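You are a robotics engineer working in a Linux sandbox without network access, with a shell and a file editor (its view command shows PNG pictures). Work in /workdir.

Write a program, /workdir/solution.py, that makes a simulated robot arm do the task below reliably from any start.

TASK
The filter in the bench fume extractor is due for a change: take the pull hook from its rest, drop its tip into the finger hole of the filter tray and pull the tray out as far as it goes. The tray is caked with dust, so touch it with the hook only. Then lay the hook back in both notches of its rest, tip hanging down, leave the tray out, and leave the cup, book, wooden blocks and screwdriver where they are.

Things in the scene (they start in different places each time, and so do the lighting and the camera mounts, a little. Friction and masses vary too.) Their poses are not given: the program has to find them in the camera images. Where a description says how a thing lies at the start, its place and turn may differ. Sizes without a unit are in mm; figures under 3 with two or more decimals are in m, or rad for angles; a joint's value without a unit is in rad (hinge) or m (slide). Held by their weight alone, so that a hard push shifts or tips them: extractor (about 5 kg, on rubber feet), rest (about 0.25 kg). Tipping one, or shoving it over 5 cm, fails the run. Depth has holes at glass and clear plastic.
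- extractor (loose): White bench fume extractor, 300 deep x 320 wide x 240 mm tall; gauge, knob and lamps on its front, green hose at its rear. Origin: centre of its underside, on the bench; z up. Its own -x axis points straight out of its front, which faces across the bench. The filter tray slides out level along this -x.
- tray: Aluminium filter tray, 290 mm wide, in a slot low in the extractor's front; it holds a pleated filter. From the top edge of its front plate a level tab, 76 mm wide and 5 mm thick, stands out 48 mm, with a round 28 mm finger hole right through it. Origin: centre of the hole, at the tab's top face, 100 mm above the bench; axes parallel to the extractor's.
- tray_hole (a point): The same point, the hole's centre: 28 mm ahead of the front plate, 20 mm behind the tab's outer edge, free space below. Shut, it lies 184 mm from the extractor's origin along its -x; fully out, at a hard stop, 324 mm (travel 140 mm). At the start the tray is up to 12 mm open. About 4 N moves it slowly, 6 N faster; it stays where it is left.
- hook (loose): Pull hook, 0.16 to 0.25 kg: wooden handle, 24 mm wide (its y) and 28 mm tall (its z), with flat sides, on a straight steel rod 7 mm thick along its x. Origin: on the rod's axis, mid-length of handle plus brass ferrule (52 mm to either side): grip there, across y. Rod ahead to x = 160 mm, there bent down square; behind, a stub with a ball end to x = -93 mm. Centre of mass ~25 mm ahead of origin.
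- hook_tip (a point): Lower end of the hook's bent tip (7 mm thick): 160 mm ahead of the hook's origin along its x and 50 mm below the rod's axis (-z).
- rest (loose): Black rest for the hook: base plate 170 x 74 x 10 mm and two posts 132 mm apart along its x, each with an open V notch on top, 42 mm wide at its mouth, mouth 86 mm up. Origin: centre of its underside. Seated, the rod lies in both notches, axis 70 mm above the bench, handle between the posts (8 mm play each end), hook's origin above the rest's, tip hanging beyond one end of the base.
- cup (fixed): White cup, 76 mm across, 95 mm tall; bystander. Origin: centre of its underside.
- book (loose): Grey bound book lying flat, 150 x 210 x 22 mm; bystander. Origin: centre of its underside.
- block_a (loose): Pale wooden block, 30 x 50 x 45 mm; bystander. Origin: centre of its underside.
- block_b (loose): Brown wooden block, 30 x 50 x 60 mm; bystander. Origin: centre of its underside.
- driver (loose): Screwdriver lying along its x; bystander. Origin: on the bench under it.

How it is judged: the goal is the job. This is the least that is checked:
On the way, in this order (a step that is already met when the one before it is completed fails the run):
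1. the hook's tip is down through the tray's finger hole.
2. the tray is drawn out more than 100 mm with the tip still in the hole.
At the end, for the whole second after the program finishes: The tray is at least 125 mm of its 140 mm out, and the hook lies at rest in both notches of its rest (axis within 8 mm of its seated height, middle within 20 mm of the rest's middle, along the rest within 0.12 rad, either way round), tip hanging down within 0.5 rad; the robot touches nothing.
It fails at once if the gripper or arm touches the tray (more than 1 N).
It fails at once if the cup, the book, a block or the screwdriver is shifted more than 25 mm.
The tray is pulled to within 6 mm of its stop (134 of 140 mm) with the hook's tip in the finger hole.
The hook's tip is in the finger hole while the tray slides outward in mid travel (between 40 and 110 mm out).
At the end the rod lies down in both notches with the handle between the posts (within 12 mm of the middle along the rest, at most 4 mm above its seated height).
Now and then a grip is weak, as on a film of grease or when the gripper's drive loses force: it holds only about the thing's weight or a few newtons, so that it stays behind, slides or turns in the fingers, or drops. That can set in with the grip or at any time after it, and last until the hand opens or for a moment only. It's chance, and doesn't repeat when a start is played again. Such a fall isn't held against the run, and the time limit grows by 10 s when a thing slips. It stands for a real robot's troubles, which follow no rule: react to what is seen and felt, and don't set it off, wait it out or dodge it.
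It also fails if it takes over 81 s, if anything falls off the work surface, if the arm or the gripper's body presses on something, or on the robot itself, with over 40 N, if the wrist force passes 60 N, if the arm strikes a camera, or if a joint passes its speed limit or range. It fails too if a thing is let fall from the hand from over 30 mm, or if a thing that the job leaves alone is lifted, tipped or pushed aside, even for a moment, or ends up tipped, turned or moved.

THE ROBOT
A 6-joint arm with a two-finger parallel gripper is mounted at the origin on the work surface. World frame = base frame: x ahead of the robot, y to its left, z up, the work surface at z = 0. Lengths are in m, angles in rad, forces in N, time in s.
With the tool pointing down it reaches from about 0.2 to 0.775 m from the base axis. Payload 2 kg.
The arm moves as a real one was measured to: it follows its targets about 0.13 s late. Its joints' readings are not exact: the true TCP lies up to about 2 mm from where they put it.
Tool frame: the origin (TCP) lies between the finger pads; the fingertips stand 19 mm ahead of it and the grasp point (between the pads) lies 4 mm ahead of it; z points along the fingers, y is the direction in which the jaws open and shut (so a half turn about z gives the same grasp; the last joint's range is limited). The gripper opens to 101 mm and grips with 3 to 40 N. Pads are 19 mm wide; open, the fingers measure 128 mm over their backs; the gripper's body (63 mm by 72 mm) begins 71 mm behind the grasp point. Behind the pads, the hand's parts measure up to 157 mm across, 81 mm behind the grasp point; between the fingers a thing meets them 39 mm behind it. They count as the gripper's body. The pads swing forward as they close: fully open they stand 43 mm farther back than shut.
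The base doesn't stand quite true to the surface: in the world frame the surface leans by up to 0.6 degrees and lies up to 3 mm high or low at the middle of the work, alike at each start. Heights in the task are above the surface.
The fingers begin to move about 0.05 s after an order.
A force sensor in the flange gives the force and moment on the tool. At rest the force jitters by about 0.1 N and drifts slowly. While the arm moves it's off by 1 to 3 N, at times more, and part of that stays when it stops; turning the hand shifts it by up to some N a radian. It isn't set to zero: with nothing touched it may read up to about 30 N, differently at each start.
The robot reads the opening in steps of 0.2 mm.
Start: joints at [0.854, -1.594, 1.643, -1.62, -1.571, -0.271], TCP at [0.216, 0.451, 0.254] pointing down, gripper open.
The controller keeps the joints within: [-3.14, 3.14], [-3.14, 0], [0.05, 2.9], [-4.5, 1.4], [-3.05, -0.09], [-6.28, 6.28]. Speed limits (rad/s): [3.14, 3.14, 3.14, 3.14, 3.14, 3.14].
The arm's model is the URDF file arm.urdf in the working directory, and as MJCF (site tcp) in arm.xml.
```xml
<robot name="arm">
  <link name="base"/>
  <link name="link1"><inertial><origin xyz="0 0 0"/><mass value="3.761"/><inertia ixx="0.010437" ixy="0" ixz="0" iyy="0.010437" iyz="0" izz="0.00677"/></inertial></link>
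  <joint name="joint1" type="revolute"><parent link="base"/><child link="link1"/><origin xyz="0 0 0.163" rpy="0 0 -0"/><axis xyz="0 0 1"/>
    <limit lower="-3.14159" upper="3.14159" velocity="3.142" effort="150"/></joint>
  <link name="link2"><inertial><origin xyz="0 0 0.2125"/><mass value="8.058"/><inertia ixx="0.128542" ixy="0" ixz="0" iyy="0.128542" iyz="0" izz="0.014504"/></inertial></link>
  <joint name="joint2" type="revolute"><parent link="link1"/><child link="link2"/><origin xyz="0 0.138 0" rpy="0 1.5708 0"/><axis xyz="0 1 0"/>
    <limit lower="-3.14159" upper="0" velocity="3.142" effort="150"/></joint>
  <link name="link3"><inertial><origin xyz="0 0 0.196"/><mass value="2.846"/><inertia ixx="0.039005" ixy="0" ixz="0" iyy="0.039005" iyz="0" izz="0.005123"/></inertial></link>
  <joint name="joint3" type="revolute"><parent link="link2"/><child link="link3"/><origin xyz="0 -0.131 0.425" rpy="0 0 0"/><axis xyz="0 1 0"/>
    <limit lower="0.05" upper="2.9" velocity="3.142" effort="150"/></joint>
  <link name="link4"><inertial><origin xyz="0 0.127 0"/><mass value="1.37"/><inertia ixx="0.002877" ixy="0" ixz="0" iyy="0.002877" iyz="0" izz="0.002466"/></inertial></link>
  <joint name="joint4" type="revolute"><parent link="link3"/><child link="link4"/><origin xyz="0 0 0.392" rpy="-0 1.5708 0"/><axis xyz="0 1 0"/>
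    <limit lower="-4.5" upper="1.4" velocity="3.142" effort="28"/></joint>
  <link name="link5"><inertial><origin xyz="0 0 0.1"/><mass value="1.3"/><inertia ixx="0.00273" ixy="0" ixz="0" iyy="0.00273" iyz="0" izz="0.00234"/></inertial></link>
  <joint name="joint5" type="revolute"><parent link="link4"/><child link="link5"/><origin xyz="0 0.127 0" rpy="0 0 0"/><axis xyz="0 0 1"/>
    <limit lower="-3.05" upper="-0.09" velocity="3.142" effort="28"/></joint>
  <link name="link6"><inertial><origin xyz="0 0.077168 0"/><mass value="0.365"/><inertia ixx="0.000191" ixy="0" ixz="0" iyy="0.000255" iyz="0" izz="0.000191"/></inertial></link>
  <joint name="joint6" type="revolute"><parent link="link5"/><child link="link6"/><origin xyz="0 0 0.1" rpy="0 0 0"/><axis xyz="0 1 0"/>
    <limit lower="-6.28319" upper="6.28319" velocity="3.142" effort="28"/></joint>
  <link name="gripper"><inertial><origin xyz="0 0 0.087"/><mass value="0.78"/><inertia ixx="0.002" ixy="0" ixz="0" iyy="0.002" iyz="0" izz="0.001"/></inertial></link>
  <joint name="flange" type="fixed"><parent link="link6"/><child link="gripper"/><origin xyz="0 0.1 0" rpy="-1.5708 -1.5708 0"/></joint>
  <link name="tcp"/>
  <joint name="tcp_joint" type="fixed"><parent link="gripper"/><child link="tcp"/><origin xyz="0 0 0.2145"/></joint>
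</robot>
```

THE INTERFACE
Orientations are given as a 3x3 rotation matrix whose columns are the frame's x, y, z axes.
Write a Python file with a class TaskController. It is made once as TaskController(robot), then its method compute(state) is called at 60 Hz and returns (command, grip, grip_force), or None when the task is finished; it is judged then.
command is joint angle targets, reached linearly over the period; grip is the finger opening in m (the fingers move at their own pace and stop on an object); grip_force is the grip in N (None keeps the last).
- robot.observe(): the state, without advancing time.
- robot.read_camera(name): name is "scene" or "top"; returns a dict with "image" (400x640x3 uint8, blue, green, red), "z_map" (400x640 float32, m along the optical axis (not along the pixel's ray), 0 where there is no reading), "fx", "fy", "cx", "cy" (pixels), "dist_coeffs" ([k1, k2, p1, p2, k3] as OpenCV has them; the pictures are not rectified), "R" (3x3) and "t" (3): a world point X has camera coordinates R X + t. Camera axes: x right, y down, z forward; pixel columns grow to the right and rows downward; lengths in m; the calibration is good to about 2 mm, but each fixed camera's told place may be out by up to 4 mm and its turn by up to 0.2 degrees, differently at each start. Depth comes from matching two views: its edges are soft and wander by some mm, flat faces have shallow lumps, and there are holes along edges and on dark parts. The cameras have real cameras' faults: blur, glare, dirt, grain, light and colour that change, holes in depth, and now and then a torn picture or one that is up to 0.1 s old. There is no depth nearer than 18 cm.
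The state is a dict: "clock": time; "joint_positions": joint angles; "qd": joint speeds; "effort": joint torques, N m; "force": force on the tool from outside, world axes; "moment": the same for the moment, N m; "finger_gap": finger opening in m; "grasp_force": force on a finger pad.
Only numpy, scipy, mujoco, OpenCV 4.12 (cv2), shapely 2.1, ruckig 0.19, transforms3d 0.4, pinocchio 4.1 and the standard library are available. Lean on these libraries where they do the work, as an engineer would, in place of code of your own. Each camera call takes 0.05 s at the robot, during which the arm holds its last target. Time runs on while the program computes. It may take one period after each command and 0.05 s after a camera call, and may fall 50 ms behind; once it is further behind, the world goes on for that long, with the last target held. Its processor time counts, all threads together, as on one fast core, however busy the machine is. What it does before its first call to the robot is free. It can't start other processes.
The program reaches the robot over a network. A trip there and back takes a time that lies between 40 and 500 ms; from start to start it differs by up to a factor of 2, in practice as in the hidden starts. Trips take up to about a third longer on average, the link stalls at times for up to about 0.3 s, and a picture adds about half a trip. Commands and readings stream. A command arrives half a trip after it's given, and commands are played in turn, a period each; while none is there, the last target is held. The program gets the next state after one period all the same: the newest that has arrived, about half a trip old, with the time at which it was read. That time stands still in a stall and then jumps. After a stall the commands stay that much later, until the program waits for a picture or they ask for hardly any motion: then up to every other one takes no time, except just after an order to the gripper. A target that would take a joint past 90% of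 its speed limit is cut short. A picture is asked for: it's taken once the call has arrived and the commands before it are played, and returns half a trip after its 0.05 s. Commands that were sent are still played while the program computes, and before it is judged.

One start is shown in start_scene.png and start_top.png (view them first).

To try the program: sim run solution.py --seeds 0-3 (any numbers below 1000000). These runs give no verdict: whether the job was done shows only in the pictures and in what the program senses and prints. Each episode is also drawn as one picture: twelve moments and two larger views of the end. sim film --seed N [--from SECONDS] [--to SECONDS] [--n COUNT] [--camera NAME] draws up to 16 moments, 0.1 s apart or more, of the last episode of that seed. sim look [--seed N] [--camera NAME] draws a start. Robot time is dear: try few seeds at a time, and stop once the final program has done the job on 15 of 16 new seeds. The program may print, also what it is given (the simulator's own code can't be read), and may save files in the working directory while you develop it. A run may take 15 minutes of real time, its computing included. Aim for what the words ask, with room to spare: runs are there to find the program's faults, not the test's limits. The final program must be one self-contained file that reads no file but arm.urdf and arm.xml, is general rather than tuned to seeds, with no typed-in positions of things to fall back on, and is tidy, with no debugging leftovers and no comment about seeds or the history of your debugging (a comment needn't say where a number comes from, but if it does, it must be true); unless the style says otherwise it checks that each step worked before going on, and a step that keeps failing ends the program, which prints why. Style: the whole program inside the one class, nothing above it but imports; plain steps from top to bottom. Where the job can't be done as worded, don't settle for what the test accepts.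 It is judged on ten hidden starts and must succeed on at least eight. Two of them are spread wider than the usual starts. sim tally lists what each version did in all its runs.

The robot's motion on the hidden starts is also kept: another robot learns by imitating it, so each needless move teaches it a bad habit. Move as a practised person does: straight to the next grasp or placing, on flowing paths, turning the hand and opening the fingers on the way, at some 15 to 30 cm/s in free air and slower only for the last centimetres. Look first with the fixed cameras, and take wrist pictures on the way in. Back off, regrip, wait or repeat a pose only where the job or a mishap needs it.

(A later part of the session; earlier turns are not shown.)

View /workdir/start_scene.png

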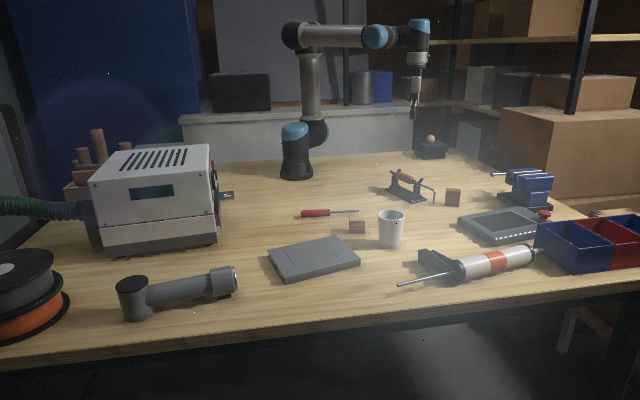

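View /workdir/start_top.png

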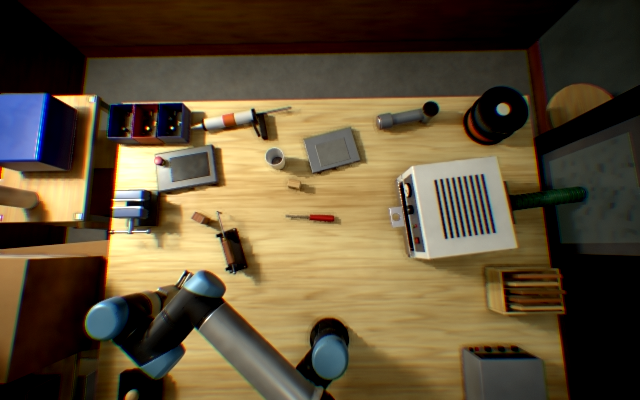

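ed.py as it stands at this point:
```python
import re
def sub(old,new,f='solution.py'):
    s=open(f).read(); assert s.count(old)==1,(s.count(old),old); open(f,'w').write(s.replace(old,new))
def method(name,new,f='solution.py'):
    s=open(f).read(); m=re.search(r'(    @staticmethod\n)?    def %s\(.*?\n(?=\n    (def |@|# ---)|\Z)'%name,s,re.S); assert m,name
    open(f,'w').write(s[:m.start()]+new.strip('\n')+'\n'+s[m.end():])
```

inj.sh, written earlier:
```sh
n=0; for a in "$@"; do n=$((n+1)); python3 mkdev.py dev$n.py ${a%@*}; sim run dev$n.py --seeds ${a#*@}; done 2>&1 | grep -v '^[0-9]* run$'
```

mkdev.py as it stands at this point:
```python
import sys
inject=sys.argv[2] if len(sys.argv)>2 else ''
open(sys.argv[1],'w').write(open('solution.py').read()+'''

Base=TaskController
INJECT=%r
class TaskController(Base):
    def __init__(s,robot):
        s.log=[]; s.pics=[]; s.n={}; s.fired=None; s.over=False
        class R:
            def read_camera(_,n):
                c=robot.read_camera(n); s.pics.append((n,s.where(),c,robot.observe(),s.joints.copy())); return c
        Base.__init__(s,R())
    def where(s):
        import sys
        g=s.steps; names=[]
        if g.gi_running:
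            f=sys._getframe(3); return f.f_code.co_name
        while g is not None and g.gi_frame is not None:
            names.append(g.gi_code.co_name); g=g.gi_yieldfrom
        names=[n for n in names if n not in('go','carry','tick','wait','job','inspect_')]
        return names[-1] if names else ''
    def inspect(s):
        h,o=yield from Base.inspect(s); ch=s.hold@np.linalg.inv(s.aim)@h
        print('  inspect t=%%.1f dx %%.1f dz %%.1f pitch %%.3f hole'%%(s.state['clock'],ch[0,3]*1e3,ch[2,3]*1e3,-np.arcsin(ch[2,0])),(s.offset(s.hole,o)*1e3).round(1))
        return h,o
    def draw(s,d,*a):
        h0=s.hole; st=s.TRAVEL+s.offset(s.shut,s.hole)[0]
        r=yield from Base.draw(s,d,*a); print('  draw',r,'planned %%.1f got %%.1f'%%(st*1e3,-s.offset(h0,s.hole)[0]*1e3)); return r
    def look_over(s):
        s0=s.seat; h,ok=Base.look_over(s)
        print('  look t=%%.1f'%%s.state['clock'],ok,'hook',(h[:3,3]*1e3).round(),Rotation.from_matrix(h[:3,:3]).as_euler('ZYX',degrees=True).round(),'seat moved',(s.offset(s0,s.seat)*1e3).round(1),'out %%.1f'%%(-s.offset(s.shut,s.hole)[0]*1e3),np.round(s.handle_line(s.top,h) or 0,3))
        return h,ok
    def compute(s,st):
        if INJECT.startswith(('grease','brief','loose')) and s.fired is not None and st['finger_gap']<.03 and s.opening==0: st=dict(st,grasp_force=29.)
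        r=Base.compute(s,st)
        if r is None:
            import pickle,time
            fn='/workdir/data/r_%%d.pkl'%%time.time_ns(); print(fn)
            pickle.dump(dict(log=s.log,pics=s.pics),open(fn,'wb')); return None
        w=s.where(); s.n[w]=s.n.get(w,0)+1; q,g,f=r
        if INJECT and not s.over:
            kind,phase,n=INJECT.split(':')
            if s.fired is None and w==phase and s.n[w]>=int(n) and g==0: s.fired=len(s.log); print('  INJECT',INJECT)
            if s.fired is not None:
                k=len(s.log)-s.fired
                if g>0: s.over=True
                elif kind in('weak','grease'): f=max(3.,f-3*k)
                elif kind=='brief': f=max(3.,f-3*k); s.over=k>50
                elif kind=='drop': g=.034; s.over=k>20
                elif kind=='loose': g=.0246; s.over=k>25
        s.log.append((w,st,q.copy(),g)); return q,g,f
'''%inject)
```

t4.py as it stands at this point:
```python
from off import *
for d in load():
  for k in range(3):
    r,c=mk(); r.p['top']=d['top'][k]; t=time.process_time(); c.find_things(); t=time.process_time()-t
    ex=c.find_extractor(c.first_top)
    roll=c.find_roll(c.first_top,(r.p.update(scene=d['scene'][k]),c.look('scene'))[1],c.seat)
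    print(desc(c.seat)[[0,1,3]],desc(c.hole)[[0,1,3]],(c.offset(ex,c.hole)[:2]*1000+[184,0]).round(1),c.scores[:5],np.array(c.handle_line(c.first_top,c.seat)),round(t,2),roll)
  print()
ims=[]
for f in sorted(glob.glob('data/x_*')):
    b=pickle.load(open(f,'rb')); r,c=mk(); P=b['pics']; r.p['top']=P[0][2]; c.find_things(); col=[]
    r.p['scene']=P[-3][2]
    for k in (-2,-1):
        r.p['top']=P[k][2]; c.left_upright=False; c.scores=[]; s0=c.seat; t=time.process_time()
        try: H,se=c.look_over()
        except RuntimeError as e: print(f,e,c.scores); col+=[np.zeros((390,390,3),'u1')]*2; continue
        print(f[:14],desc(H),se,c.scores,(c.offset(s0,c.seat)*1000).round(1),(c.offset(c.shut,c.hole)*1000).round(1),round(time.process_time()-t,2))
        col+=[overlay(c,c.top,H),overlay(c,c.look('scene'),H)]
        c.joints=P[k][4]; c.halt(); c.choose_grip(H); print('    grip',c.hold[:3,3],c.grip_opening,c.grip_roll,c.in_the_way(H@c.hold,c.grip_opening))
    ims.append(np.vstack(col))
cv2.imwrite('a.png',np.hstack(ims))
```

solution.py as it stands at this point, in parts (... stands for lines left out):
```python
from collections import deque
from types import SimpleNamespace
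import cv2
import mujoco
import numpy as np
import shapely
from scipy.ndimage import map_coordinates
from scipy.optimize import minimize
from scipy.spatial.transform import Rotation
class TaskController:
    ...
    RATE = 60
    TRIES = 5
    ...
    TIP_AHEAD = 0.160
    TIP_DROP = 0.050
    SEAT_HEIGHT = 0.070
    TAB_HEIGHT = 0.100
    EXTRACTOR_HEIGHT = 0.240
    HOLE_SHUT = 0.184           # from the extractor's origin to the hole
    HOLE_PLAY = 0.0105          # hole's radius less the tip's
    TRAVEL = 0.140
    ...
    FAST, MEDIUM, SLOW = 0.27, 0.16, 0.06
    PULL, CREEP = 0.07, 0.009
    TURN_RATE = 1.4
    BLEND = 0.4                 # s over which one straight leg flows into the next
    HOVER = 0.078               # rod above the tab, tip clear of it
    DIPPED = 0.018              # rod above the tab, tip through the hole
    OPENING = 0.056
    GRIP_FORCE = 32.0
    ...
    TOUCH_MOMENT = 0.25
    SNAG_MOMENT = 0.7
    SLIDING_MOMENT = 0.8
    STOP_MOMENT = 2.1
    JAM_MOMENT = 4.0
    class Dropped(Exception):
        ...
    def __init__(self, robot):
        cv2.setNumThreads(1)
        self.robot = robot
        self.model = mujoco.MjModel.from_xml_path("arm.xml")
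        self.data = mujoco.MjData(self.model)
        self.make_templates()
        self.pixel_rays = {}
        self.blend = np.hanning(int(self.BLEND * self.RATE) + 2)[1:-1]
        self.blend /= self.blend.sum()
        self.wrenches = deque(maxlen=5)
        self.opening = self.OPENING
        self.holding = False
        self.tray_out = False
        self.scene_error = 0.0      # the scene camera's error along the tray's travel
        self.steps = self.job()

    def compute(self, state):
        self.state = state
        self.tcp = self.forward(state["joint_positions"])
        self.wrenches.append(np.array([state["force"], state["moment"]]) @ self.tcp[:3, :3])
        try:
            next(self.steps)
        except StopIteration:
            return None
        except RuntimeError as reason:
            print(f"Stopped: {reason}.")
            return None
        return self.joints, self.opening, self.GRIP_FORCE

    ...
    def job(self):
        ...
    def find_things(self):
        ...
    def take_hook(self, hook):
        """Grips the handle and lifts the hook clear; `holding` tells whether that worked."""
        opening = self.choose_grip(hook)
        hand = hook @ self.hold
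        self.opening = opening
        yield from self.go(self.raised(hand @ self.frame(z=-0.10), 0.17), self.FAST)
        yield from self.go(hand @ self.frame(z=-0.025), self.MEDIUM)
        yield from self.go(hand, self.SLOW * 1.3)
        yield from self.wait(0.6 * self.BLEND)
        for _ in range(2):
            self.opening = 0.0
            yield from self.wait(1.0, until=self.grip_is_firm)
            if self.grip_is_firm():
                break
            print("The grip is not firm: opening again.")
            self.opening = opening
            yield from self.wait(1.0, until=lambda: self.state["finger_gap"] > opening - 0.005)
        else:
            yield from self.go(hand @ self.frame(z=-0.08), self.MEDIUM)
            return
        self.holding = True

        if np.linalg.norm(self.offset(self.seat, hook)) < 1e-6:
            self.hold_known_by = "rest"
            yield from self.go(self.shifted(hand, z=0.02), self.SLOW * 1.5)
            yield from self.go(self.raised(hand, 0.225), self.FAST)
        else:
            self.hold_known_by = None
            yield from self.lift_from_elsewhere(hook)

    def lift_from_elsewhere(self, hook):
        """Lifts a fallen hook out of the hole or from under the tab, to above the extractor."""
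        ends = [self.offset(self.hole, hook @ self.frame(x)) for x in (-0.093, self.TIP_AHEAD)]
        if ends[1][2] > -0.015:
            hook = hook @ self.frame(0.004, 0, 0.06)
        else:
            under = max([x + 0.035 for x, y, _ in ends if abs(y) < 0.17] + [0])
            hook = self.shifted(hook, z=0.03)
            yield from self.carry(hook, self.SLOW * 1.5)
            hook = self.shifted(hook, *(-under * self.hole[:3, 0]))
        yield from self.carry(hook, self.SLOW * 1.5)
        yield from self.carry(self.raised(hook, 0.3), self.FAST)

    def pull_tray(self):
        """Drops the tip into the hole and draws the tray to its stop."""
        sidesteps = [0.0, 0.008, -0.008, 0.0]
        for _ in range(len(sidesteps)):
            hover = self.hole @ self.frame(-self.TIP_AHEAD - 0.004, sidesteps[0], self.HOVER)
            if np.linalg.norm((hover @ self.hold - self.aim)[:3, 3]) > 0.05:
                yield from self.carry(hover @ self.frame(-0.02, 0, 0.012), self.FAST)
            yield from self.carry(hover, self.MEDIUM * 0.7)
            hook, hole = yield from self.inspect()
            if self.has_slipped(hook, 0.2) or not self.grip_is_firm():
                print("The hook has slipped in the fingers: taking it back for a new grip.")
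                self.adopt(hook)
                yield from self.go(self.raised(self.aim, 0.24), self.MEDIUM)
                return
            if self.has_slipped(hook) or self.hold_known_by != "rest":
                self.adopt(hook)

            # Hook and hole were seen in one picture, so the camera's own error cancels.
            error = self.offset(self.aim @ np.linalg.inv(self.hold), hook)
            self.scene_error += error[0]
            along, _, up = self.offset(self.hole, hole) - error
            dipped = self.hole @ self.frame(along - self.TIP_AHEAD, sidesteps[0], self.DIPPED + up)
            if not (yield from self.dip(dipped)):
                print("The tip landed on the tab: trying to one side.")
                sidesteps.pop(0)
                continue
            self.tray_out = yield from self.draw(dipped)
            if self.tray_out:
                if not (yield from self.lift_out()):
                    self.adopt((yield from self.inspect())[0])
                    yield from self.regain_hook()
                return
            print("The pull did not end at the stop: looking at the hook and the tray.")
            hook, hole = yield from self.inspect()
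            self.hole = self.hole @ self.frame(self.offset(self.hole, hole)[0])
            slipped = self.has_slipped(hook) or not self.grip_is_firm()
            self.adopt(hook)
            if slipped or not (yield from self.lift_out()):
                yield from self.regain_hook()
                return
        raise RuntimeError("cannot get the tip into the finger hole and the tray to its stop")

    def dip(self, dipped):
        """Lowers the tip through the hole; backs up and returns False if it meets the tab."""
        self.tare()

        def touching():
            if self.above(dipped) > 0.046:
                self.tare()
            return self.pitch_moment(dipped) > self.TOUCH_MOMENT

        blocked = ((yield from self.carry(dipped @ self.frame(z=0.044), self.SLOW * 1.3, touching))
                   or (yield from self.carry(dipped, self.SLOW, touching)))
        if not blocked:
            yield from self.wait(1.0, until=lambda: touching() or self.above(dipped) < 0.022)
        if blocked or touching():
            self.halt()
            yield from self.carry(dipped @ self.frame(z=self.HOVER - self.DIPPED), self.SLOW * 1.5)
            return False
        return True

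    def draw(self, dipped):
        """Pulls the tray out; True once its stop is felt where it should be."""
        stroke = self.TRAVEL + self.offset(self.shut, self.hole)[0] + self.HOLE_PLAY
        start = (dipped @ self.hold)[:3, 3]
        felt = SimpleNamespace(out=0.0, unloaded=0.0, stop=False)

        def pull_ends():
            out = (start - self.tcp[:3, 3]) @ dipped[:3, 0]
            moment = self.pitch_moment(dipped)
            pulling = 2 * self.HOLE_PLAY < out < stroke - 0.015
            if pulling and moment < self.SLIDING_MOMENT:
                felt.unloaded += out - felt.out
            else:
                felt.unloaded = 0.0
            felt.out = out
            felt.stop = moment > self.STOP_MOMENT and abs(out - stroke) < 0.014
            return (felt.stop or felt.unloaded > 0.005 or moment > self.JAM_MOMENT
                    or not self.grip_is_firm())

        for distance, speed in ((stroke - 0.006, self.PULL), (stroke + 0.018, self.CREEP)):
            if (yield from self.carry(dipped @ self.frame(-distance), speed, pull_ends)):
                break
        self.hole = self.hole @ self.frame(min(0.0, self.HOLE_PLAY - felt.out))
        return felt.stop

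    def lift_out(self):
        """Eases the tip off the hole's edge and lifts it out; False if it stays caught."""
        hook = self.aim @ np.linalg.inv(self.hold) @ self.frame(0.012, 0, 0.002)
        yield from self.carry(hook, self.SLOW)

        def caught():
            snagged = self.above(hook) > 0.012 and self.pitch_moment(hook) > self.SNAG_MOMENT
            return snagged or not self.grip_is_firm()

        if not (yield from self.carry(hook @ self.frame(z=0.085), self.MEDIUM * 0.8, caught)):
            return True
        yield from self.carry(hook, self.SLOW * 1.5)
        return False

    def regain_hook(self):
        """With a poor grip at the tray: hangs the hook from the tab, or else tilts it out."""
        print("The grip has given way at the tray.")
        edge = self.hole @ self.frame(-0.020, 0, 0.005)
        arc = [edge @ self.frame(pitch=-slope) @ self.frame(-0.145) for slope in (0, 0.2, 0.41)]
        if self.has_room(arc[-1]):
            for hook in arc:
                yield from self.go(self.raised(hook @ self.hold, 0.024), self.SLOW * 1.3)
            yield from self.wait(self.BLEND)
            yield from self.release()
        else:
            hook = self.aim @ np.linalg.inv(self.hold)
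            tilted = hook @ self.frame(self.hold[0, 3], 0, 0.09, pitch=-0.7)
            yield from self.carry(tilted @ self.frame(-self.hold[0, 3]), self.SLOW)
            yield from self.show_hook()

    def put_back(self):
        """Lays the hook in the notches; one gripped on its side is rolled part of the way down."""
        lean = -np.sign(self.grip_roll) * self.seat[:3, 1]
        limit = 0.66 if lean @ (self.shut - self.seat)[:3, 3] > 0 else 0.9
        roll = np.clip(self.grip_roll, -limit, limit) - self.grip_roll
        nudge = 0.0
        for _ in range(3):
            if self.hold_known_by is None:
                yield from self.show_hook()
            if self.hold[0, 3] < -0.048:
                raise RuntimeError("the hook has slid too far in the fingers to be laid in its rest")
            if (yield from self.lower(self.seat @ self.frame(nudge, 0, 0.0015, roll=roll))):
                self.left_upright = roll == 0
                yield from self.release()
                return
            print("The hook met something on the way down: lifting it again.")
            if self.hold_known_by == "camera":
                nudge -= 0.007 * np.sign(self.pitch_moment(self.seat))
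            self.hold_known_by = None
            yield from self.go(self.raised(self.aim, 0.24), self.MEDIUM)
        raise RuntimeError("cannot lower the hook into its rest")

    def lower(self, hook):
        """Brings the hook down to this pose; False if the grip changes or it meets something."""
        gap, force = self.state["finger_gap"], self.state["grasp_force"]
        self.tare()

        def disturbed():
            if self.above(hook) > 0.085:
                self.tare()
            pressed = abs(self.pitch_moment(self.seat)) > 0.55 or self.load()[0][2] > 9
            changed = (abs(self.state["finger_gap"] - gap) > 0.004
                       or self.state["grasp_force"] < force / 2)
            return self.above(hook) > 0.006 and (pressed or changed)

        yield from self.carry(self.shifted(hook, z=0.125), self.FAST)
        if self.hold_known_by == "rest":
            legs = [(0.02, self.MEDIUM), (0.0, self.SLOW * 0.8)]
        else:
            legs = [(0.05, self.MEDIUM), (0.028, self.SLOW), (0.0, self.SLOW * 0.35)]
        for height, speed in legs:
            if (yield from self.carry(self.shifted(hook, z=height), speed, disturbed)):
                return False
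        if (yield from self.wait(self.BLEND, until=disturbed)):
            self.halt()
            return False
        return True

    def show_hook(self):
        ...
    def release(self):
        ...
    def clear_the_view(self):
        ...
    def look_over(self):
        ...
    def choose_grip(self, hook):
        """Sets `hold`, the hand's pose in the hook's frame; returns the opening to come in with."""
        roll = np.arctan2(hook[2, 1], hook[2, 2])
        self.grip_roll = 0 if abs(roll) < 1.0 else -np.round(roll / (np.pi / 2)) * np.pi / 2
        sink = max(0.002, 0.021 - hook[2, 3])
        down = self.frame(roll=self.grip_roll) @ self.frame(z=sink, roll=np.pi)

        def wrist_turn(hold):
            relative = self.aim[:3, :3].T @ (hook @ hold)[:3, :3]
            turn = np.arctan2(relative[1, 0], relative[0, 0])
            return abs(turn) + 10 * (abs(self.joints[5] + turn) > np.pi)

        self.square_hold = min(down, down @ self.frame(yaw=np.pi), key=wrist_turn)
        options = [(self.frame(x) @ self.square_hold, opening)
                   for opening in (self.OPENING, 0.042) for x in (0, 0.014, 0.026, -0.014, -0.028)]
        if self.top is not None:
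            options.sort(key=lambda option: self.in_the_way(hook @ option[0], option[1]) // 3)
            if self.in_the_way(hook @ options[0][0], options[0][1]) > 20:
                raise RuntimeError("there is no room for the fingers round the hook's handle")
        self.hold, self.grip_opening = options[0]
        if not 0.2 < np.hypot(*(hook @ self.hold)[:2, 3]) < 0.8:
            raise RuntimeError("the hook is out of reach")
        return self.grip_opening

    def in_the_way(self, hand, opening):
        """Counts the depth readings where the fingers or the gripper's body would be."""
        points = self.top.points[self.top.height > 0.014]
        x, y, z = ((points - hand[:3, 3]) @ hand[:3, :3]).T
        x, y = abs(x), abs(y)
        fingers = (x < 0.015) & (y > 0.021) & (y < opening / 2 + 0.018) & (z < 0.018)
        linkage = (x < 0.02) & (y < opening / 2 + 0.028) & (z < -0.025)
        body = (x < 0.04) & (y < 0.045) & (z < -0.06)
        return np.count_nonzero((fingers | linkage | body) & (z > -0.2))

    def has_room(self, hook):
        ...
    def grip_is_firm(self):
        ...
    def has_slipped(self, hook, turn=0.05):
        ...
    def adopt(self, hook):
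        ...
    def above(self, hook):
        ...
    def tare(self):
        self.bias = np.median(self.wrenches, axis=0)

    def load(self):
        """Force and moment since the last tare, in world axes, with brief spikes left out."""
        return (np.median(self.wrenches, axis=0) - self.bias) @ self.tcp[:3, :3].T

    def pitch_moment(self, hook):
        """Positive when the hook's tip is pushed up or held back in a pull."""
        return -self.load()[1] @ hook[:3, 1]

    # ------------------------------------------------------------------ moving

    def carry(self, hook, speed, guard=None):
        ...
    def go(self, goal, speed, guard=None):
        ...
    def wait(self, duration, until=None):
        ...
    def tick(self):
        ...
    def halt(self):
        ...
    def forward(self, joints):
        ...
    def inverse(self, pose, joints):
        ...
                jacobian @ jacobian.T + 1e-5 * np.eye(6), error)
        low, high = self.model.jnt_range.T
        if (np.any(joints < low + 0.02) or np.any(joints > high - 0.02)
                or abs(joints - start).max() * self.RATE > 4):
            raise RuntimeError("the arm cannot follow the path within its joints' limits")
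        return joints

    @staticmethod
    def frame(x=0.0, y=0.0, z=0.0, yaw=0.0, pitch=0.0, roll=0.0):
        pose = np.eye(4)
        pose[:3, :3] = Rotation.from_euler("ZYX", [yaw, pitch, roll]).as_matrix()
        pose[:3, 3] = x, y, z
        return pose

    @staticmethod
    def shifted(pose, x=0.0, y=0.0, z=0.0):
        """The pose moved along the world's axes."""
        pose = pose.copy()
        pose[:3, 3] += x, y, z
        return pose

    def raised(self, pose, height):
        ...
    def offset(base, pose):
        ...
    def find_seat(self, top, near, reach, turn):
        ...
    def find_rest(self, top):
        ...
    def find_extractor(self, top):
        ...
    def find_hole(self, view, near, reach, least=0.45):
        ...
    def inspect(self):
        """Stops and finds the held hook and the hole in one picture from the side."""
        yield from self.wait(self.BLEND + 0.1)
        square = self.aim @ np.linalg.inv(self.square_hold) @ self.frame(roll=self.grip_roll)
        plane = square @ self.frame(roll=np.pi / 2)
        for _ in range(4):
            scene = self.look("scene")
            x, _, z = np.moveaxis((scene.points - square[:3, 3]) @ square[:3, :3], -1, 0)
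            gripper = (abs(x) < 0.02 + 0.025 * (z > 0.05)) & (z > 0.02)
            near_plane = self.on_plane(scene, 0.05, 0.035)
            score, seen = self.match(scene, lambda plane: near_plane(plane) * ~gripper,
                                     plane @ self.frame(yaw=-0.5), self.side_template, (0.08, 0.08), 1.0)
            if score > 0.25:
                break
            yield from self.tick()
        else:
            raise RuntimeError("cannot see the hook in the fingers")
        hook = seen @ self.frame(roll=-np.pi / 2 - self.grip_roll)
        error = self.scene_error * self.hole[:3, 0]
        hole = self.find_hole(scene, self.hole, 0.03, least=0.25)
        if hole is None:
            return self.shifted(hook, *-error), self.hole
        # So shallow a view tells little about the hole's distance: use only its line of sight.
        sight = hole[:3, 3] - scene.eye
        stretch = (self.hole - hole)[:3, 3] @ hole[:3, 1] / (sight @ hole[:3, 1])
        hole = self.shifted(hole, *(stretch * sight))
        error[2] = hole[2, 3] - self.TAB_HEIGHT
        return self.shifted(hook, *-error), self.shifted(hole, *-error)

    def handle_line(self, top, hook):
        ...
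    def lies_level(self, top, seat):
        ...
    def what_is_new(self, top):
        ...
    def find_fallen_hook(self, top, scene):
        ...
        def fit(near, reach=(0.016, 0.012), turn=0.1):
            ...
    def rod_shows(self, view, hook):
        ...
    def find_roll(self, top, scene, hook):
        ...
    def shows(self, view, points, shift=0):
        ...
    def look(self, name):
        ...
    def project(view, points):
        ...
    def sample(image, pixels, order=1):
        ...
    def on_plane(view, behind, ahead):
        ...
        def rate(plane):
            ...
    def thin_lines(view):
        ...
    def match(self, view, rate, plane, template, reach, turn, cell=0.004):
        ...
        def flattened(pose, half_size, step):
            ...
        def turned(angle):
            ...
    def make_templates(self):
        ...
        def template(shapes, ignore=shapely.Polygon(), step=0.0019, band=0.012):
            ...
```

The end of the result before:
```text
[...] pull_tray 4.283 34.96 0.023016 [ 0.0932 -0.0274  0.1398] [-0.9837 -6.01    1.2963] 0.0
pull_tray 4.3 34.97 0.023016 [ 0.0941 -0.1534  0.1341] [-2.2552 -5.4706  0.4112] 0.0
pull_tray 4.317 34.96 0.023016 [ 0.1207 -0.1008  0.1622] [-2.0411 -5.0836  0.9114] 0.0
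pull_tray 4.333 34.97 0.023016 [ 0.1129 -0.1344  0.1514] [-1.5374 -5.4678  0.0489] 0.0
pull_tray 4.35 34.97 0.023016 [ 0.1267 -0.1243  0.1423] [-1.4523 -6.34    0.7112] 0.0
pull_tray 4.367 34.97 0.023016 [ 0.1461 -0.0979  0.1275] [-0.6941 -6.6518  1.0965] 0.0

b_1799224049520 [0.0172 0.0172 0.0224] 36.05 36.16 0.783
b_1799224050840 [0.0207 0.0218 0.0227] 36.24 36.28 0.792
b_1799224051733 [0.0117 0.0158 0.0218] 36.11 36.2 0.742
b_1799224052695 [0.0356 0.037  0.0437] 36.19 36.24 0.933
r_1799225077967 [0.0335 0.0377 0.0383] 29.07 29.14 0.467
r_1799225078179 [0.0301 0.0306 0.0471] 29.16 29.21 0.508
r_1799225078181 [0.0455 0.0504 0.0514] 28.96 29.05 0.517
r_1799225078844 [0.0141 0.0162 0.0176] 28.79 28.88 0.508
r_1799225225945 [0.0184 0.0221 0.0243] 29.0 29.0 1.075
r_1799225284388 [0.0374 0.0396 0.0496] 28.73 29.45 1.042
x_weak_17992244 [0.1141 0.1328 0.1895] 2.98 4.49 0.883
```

```bash
cd /workdir; python3 - <<'E'
from ed import *
sub("""        self.wrenches = deque(maxlen=5)
""","""        self.wrenches = deque(maxlen=5)
        self.pad_forces = deque(maxlen=10)
        self.jolted = False         # the pad force has jumped since the hook was last seen
""")
sub("""        try:
            next(self.steps)""","""        self.pad_forces.append(state["grasp_force"])
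        self.jolted |= np.ptp(self.pad_forces) > 1.5
        try:
            next(self.steps)""")
sub("""self.SLOW * 1.5)
            yield from self.go(self.raised(hand, 0.225), self.FAST)""","""self.SLOW * 1.5)
            self.jolted = False
            yield from self.go(self.raised(hand, 0.225), self.FAST)""")
method('lift_from_elsewhere','''
    def lift_from_elsewhere(self, hook):
        """Lifts a fallen hook out of the hole, or from under the tab, to where it can be turned."""
        if self.tip_in_hole(hook):
            yield from self.carry(hook @ self.frame(0.004, 0, 0.04), self.SLOW)
            yield from self.carry(self.raised(hook, 0.17), self.MEDIUM)
            return
        ends = [self.offset(self.hole, hook @ self.frame(x)) for x in (-0.093, self.TIP_AHEAD)]
        under = max([x + 0.035 for x, y, z in ends if abs(y) < 0.17 and z < -0.015] + [0])
        hook = self.shifted(hook, z=0.03)
        yield from self.carry(hook, self.SLOW * 1.5)
        hook = self.shifted(hook, *(-under * self.hole[:3, 0]))
        yield from self.carry(hook, self.SLOW * 1.5)
        near_extractor = self.offset(self.shut, hook)[0] > -0.17
        yield from self.carry(self.raised(hook, 0.31 if near_extractor else 0.225), self.FAST)
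''')
method('pull_tray','''
    def pull_tray(self):
        """Drops the tip into the hole, draws the tray to its stop and lifts the tip out."""
        sidesteps = [0.0, 0.008, -0.008, 0.0]
        for _ in range(len(sidesteps)):
            dipped = yield from self.line_up(sidesteps[0])
            if dipped is None:
                print("The hook has slipped in the fingers: taking it back for a new grip.")
                yield from self.back_away()
                return
            if not (yield from self.dip(dipped)):
                print("The tip did not go through the hole: lining it up again.")
                if not self.jolted:
                    sidesteps.pop(0)
                continue
            self.tray_out = yield from self.draw(dipped)
            if not self.tray_out:
                print("The pull did not end at the stop: looking at the hook and the tray.")
                if not (yield from self.grip_has_held()):
                    yield from self.regain_hook()
                    return
            if not (yield from self.lift_out()):
                yield from self.grip_has_held()
                yield from self.regain_hook()
                return
            if self.tray_out:
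                return
        raise RuntimeError("cannot get the tip into the finger hole and the tray to its stop")

    def line_up(self, sidestep):
        """Brings the tip over the hole; returns the pose to lower the hook to, or None after a slip."""
        hover = self.hole @ self.frame(-self.TIP_AHEAD - 0.004, sidestep, self.HOVER)
        if np.linalg.norm(self.offset(hover @ self.hold, self.aim)) > 0.07:
            yield from self.carry(hover @ self.frame(-0.02, 0, 0.012), self.FAST)
        yield from self.carry(hover, self.MEDIUM * 0.7)
        hook, hole = yield from self.inspect()
        give_up = self.has_slipped(hook, turn=0.2) or not self.grip_is_firm()
        if give_up or self.has_slipped(hook) or self.hold_known_by != "rest":
            self.adopt(hook)
        if give_up:
            return None
        # Hook and hole were seen in one picture, so the camera's own error cancels.
        error = self.offset(self.aim @ np.linalg.inv(self.hold), hook)
        self.scene_error += error[0]
        along, _, up = self.offset(self.hole, hole) - error
        return self.hole @ self.frame(along - self.TIP_AHEAD, sidestep, self.DIPPED + up)
''')
sub("""            return self.pitch_moment(dipped) > self.TOUCH_MOMENT
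""","""            return self.pitch_moment(dipped) > self.TOUCH_MOMENT or self.jolted
""")
sub("backs up and returns False if it meets the tab.","backs up and returns False on a touch or a slip.")
sub("""            return (felt.stop or felt.unloaded > 0.005 or moment > self.JAM_MOMENT
                    or not self.grip_is_firm())
""","""            return felt.stop or felt.unloaded > 0.005 or moment > self.JAM_MOMENT or self.jolted
""")
sub("""        self.hole = self.hole @ self.frame(min(0.0, self.HOLE_PLAY - felt.out))
""","""        out = min((start - self.aim[:3, 3]) @ dipped[:3, 0], stroke)
        self.hole = self.hole @ self.frame(min(0.0, self.HOLE_PLAY - out))
""")
method('lift_out','''
    def lift_out(self):
        """Eases the tip off the hole's edge and lifts it out; False if it stays caught or slips."""
        hook = self.aim @ np.linalg.inv(self.hold) @ self.frame(0.012, 0, 0.002)

        def caught():
            snagged = self.above(hook) > 0.012 and self.pitch_moment(hook) > self.SNAG_MOMENT
            return snagged or self.jolted

        return not ((yield from self.carry(hook, self.SLOW, caught))
                    or (yield from self.carry(hook @ self.frame(z=0.085), self.MEDIUM * 0.8, caught)))

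    def grip_has_held(self):
        """Looks at hook and tray where they are; whether the hook still lies as it was gripped."""
        hook, hole = yield from self.inspect()
        self.hole = self.hole @ self.frame(self.offset(self.hole, hole)[0])
        held = self.grip_is_firm() and not self.has_slipped(hook)
        self.adopt(hook)
        return held
''')
method('regain_hook','''
    def regain_hook(self):
        """After a slip at the tray: with its tip in the hole, the hook is hung from the tab."""
        print("The grip has given way at the tray.")
        if not self.tip_in_hole(self.aim @ np.linalg.inv(self.hold)):
            yield from self.back_away()
            return

        def leaning(swing, slope):
            edge = self.hole @ self.frame(yaw=swing) @ self.frame(-0.020, 0, 0.005, pitch=-slope)
            return edge @ self.frame(-0.145)

        swing = min((0, 0.15, -0.15, 0.3, -0.3, 0.45, -0.45),
                    key=lambda swing: self.clutter_under(leaning(swing, 0.41)) // 3)
        for slope in (0, 0.2, 0.41):
            yield from self.go(self.raised(leaning(swing, slope) @ self.hold, 0.024), self.SLOW * 1.3)
        yield from self.wait(self.BLEND)
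        yield from self.release()

    def back_away(self):
        """Takes a hook that may hang low away from the tab and up."""
        yield from self.go(self.shifted(self.aim, *(-0.03 * self.hole[:3, 0])), self.MEDIUM * 0.7)
        yield from self.go(self.raised(self.aim, 0.24), self.MEDIUM)
''')
sub("""        gap, force = self.state["finger_gap"], self.state["grasp_force"]
        self.tare()
""","""        self.tare()
""")
sub("""            changed = (abs(self.state["finger_gap"] - gap) > 0.004
                       or self.state["grasp_force"] < force / 2)
            return self.above(hook) > 0.006 and (pressed or changed)

        yield from self.carry(self.shifted(hook, z=0.125), self.FAST)
        if self.hold_known_by == "rest":
            legs = [(0.02, self.MEDIUM), (0.0, self.SLOW * 0.8)]
        else:
            legs = [(0.05, self.MEDIUM), (0.028, self.SLOW), (0.0, self.SLOW * 0.35)]
""","""            slipped = self.above(hook) > 0.03 and (self.jolted or self.knocked())
            return slipped or (pressed and 0.006 < self.above(hook) < 0.085)

        legs = [(0.125, self.FAST)]
        if self.hold_known_by == "rest":
            legs += [(0.02, self.MEDIUM), (0.0, self.SLOW * 0.8)]
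        else:
            legs += [(0.05, self.MEDIUM), (0.028, self.SLOW), (0.0, self.SLOW * 0.35)]
""")
sub("""            if self.above(hook) > 0.085:
                self.tare()
            pressed""","""            if self.above(hook) > 0.085 or np.linalg.norm(self.offset(hook, self.tcp)) > 0.1:
                self.tare()
            pressed""")
sub("(pressed and 0.006 < self.above(hook) < 0.085)","(pressed and self.above(hook) > 0.006)")
sub("""            print("The hook met something on the way down: lifting it again.")
            if self.hold_known_by == "camera":
""","""            print("The hook has slipped or met something on its way down: lifting it again.")
            if self.hold_known_by == "camera" and self.above(self.seat) < 0.03:
""")
sub("False if the grip changes or it meets something.","False if it slips or meets something before that.")
sub("self.in_the_way(hook @ option[0], option[1])","self.in_the_way(self.top, hook @ option[0], option[1])")
sub("self.in_the_way(hook @ options[0][0]","self.in_the_way(self.top, hook @ options[0][0]")
sub("""    def in_the_way(self, hand, opening):""","""    @staticmethod
    def in_the_way(top, hand, opening):""")
sub("self.top.points[self.top.height > 0.014]","top.points[top.height > 0.014]")
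method('has_room','''
    def clutter_under(self, hook):
        """Counts the first picture's depth readings where hook and hand would be at this pose."""
        top = self.first_top
        x, y, z = ((top.points[top.height > 0.012] - hook[:3, 3]) @ hook[:3, :3]).T
        under_handle = (x > -0.105) & (x < 0.06) & (abs(y) < 0.024) & (z > -0.022)
        return np.count_nonzero(under_handle) + self.in_the_way(top, hook @ self.hold, self.grip_opening)

    def tip_in_hole(self, hook):
        x, y, z = self.offset(self.hole, hook @ self.frame(self.TIP_AHEAD))
        return np.hypot(x, y) < 0.024 and -0.008 < z < self.TIP_DROP
''')
sub("""    def pitch_moment(""","""    def knocked(self):
        \"\"\"Whether the moment about the jaws' axis shows a spike, as when the hook swings and stops.\"\"\"
        moments = np.array(self.wrenches)[:, 1, 1]
        return abs(moments[2] - np.median(moments)) > 0.15

    def pitch_moment(""")
sub("""        hook = seen @ self.frame(roll=-np.pi / 2 - self.grip_roll)
""","""        self.jolted = False
        hook = seen @ self.frame(roll=-np.pi / 2 - self.grip_roll)
""")
sub("self.find_hole(scene, self.hole, 0.03, least=0.25)","self.find_hole(scene, self.hole, 0.06, least=0.25)")
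sub("""        if INJECT.startswith(('grease','brief','loose'))""","""        if INJECT.startswith(('grease','loose'))""",'mkdev.py')
sub("f=max(3.,f-3*k)\n                elif kind=='brief': f=max(3.,f-3*k); s.over=k>50","f=3.\n                elif kind=='brief': f=3.; s.over=k>30",'mkdev.py')
E
sed -i 's/c.in_the_way(H/c.in_the_way(c.top,H/' t4.py; python3 t6.py | cut -c1-70;  bash inj.sh grease:take_hook:190@14 weak:draw:50@15 brief:lower:10@16 grease:lower:10@17
```

```text
b_17992 hover [-1.5  5.5  0.4  0.8] 0.73 [0.41, 0.42] -0.01
b_17992 lifted [ 2.6  0.  -0.6 -0.8] 0.47 [0.4, 0.1] 0.026
b_17992 hover [ 1.3 -1.1  2.   5.3] 0.51 [0.45, 0.5] 0.005
b_17992 lifted [ 2.4  0.  -0.9  3. ] 0.55 [0.49, 0.0] 0.009
b_17992 hover [ 0.4 -1.6  2.5  1.4] 0.58 [0.5, 0.42] -0.003
b_17992 lifted [2.6 0.  5.7 4.7] 0.6 [0.47, 0.0] 0.007
b_17992 hover [ 6.5 -1.5 11.9  7.3] 0.62 [0.5, 0.43] 0.002
b_17992 lifted [10.5  0.   7.2  9.7] 0.51 [0.44, 0.01] 0.008
r_17992 inspect [ 2.  -3.4 -3.  -0.9] 0.57 [0.52, 0.38] 0.003
r_17992 inspect [-2.9  2.8  4.5  4. ] 0.55 [0.52, 0.46] -0.011
r_17992 inspect [4.2 2.4 1.3 1. ] 0.56 [0.47, 0.45] -0.01
r_17992 inspect [ 9.5  8.2 11.   6.8] 0.58 [0.46, 0.51] -0.001
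r_17992 inspect [-0.9 -3.9 -2.7  7. ] 0.39 [0.42, 0.39] 0.017
r_17992 inspect [21.2  0.   0.3  1.8] 0.56 [0.52, 0.0] -0.005
r_17992 inspect [ 0.9  0.  -0.8  2.3] 0.64 [0.48, 0.01] 0.042
r_17992 inspect [-4.4 -3.  12.4 11.2] 0.62 [0.41, 0.36] -0.013
r_17992 inspect [7.2 0.6 7.2 8.2] 0.65 [0.49, 0.35] -0.012
r_17992 inspect [ 4.  -3.9 -0.   4.1] 0.6 [0.48, 0.41] -0.006
r_17992 inspect [  4.3 -59.3   3.1   6.4] 0.58 [0.53, 0.37] 0.016
r_17992 inspect [28.7  0.   0.6  1.9] 0.51 [0.45, 0.16] 0.668
x_back_ hover [ 2.7 -2.4 -1.1  3.9] 0.51 [0.46, 0.4] -0.006
x_back_ lifted [5.2 0.  4.2 1.1] 0.62 [0.43, 0.22] 0.016
x_pull_ hover [ 1.  -3.8  5.1  7. ] 0.58 [0.49, 0.49] 0.044
x_weak_ hover [-2.1 -2.9  0.6  0.5] 0.58 [0.49, 0.43] 0.699
x_weakp hover [-1.5  1.6 -0.5  7. ] 0.5 [0.42, 0.41] -0.014
x_weakp lifted [ 4.7  0.  -0.5  1.6] 0.54 [0.4, 0.01] 0.488
seed 14: ran (29.95 s, 0.71 s of it while the program computed)
  peaks (forces smoothed over 0.04 s; joint_speed as a share of its limit): {'wrist_N': 12.23, 'joint_speed': 0.39}
  printed:
      INJECT grease:take_hook:190
      inspect t=6.1 dx -3.2 dz -2.6 pitch 0.108 hole [ 0.2 -0.   0. ]
      draw True planned 138.0 got 138.0
    The hook has slipped or met something on its way down: lifting it again.
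    The hook slipped out of the fingers.
      look t=14.8 False hook [499.  49.  38.] [-91. -26.   0.] seat moved [1.9 6.2 0. ] out 140.8 [ 0.003 -0.035]
      inspect t=21.5 dx -2.4 dz 4.2 pitch 0.048 hole [2.4 0.  0. ]
      look t=28.0 True hook [422. 369.  70.] [-7.  0.  0.] seat moved [-0.5 -1.8  0. ] out 141.2 [-0.006 -0.112]
    Done: the tray is out and the hook is back in its rest.
    /workdir/data/r_1799225531309350507.pkl
seed 14 drawn, picture: /workdir/pics/film_27_14.png
seed 15: ran (34.16 s, 0.76 s of it while the program computed)
  peaks (forces smoothed over 0.04 s; joint_speed as a share of its limit): {'wrist_N': 16.62, 'joint_speed': 0.38}
  printed:
      inspect t=5.9 dx 5.4 dz -1.5 pitch -0.009 hole [-1.7  0.   0. ]
      INJECT weak:draw:50
      draw False planned 130.2 got 47.0
    The pull did not end at the stop: looking at the hook and the tray.
      inspect t=8.9 dx 3.0 dz -3.9 pitch 0.035 hole [-6.2  0.   0. ]
    The grip has given way at the tray.
      look t=14.5 False hook [560.  67.  38.] [-83. -26.   0.] seat moved [-0.3 -1.3  0. ] out 53.6 [ 0.004 -0.058]
      inspect t=21.3 dx -10.9 dz 7.2 pitch 0.032 hole [-11.1   0.    0. ]
      draw True planned 86.4 got 86.4
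      look t=32.3 True hook [478. 278.  70.] [0. 0. 0.] seat moved [ 0.9 -1.2  0. ] out 141.3 [-0.003  0.005]
    Done: the tray is out and the hook is back in its rest.
    /workdir/data/r_1799225584921648975.pkl
seed 15 drawn, picture: /workdir/pics/film_28_15.png
seed 16: ran (21.97 s, 0.46 s of it while the program computed)
  peaks (forces smoothed over 0.04 s; joint_speed as a share of its limit): {'wrist_N': 22.43, 'joint_speed': 0.3}
  printed:
      inspect t=6.1 dx 2.8 dz -0.7 pitch 0.011 hole [-4.5 -0.   0. ]
      draw True planned 134.5 got 134.5
      INJECT brief:lower:10
    The hook has slipped or met something on its way down: lifting it again.
      inspect t=13.3 dx 0.5 dz -1.6 pitch 0.309 hole [-6.4 -0.   0. ]
      look t=20.0 True hook [491. 270.  70.] [-5.  0.  0.] seat moved [ 0.8 -5.6  0. ] out 139.5 [-0.005 -0.093]
    Done: the tray is out and the hook is back in its rest.
    /workdir/data/r_1799225619118489952.pkl
seed 16 drawn, picture: /workdir/pics/film_29_16.png
seed 17: ran (24.35 s, 0.47 s of it while the program computed)
  peaks (forces smoothed over 0.04 s; joint_speed as a share of its limit): {'wrist_N': 18.38, 'joint_speed': 0.44}
  printed:
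      inspect t=5.8 dx 5.8 dz 1.2 pitch 0.005 hole [-0.3 -0.  -0. ]
      draw True planned 135.0 got 135.0
      INJECT grease:lower:10
    The hook has slipped or met something on its way down: lifting it again.
      inspect t=15.9 dx -4.5 dz -5.9 pitch 0.585 hole [-2.1  0.  -0. ]
      look t=22.6 True hook [455. 230.  70.] [11.  0.  0.] seat moved [0.3 1.7 0. ] out 139.9 [-0.002  0.003]
    Done: the tray is out and the hook is back in its rest.
    /workdir/data/r_1799225657866920332.pkl
seed 17 drawn, picture: /workdir/pics/film_30_17.png
```

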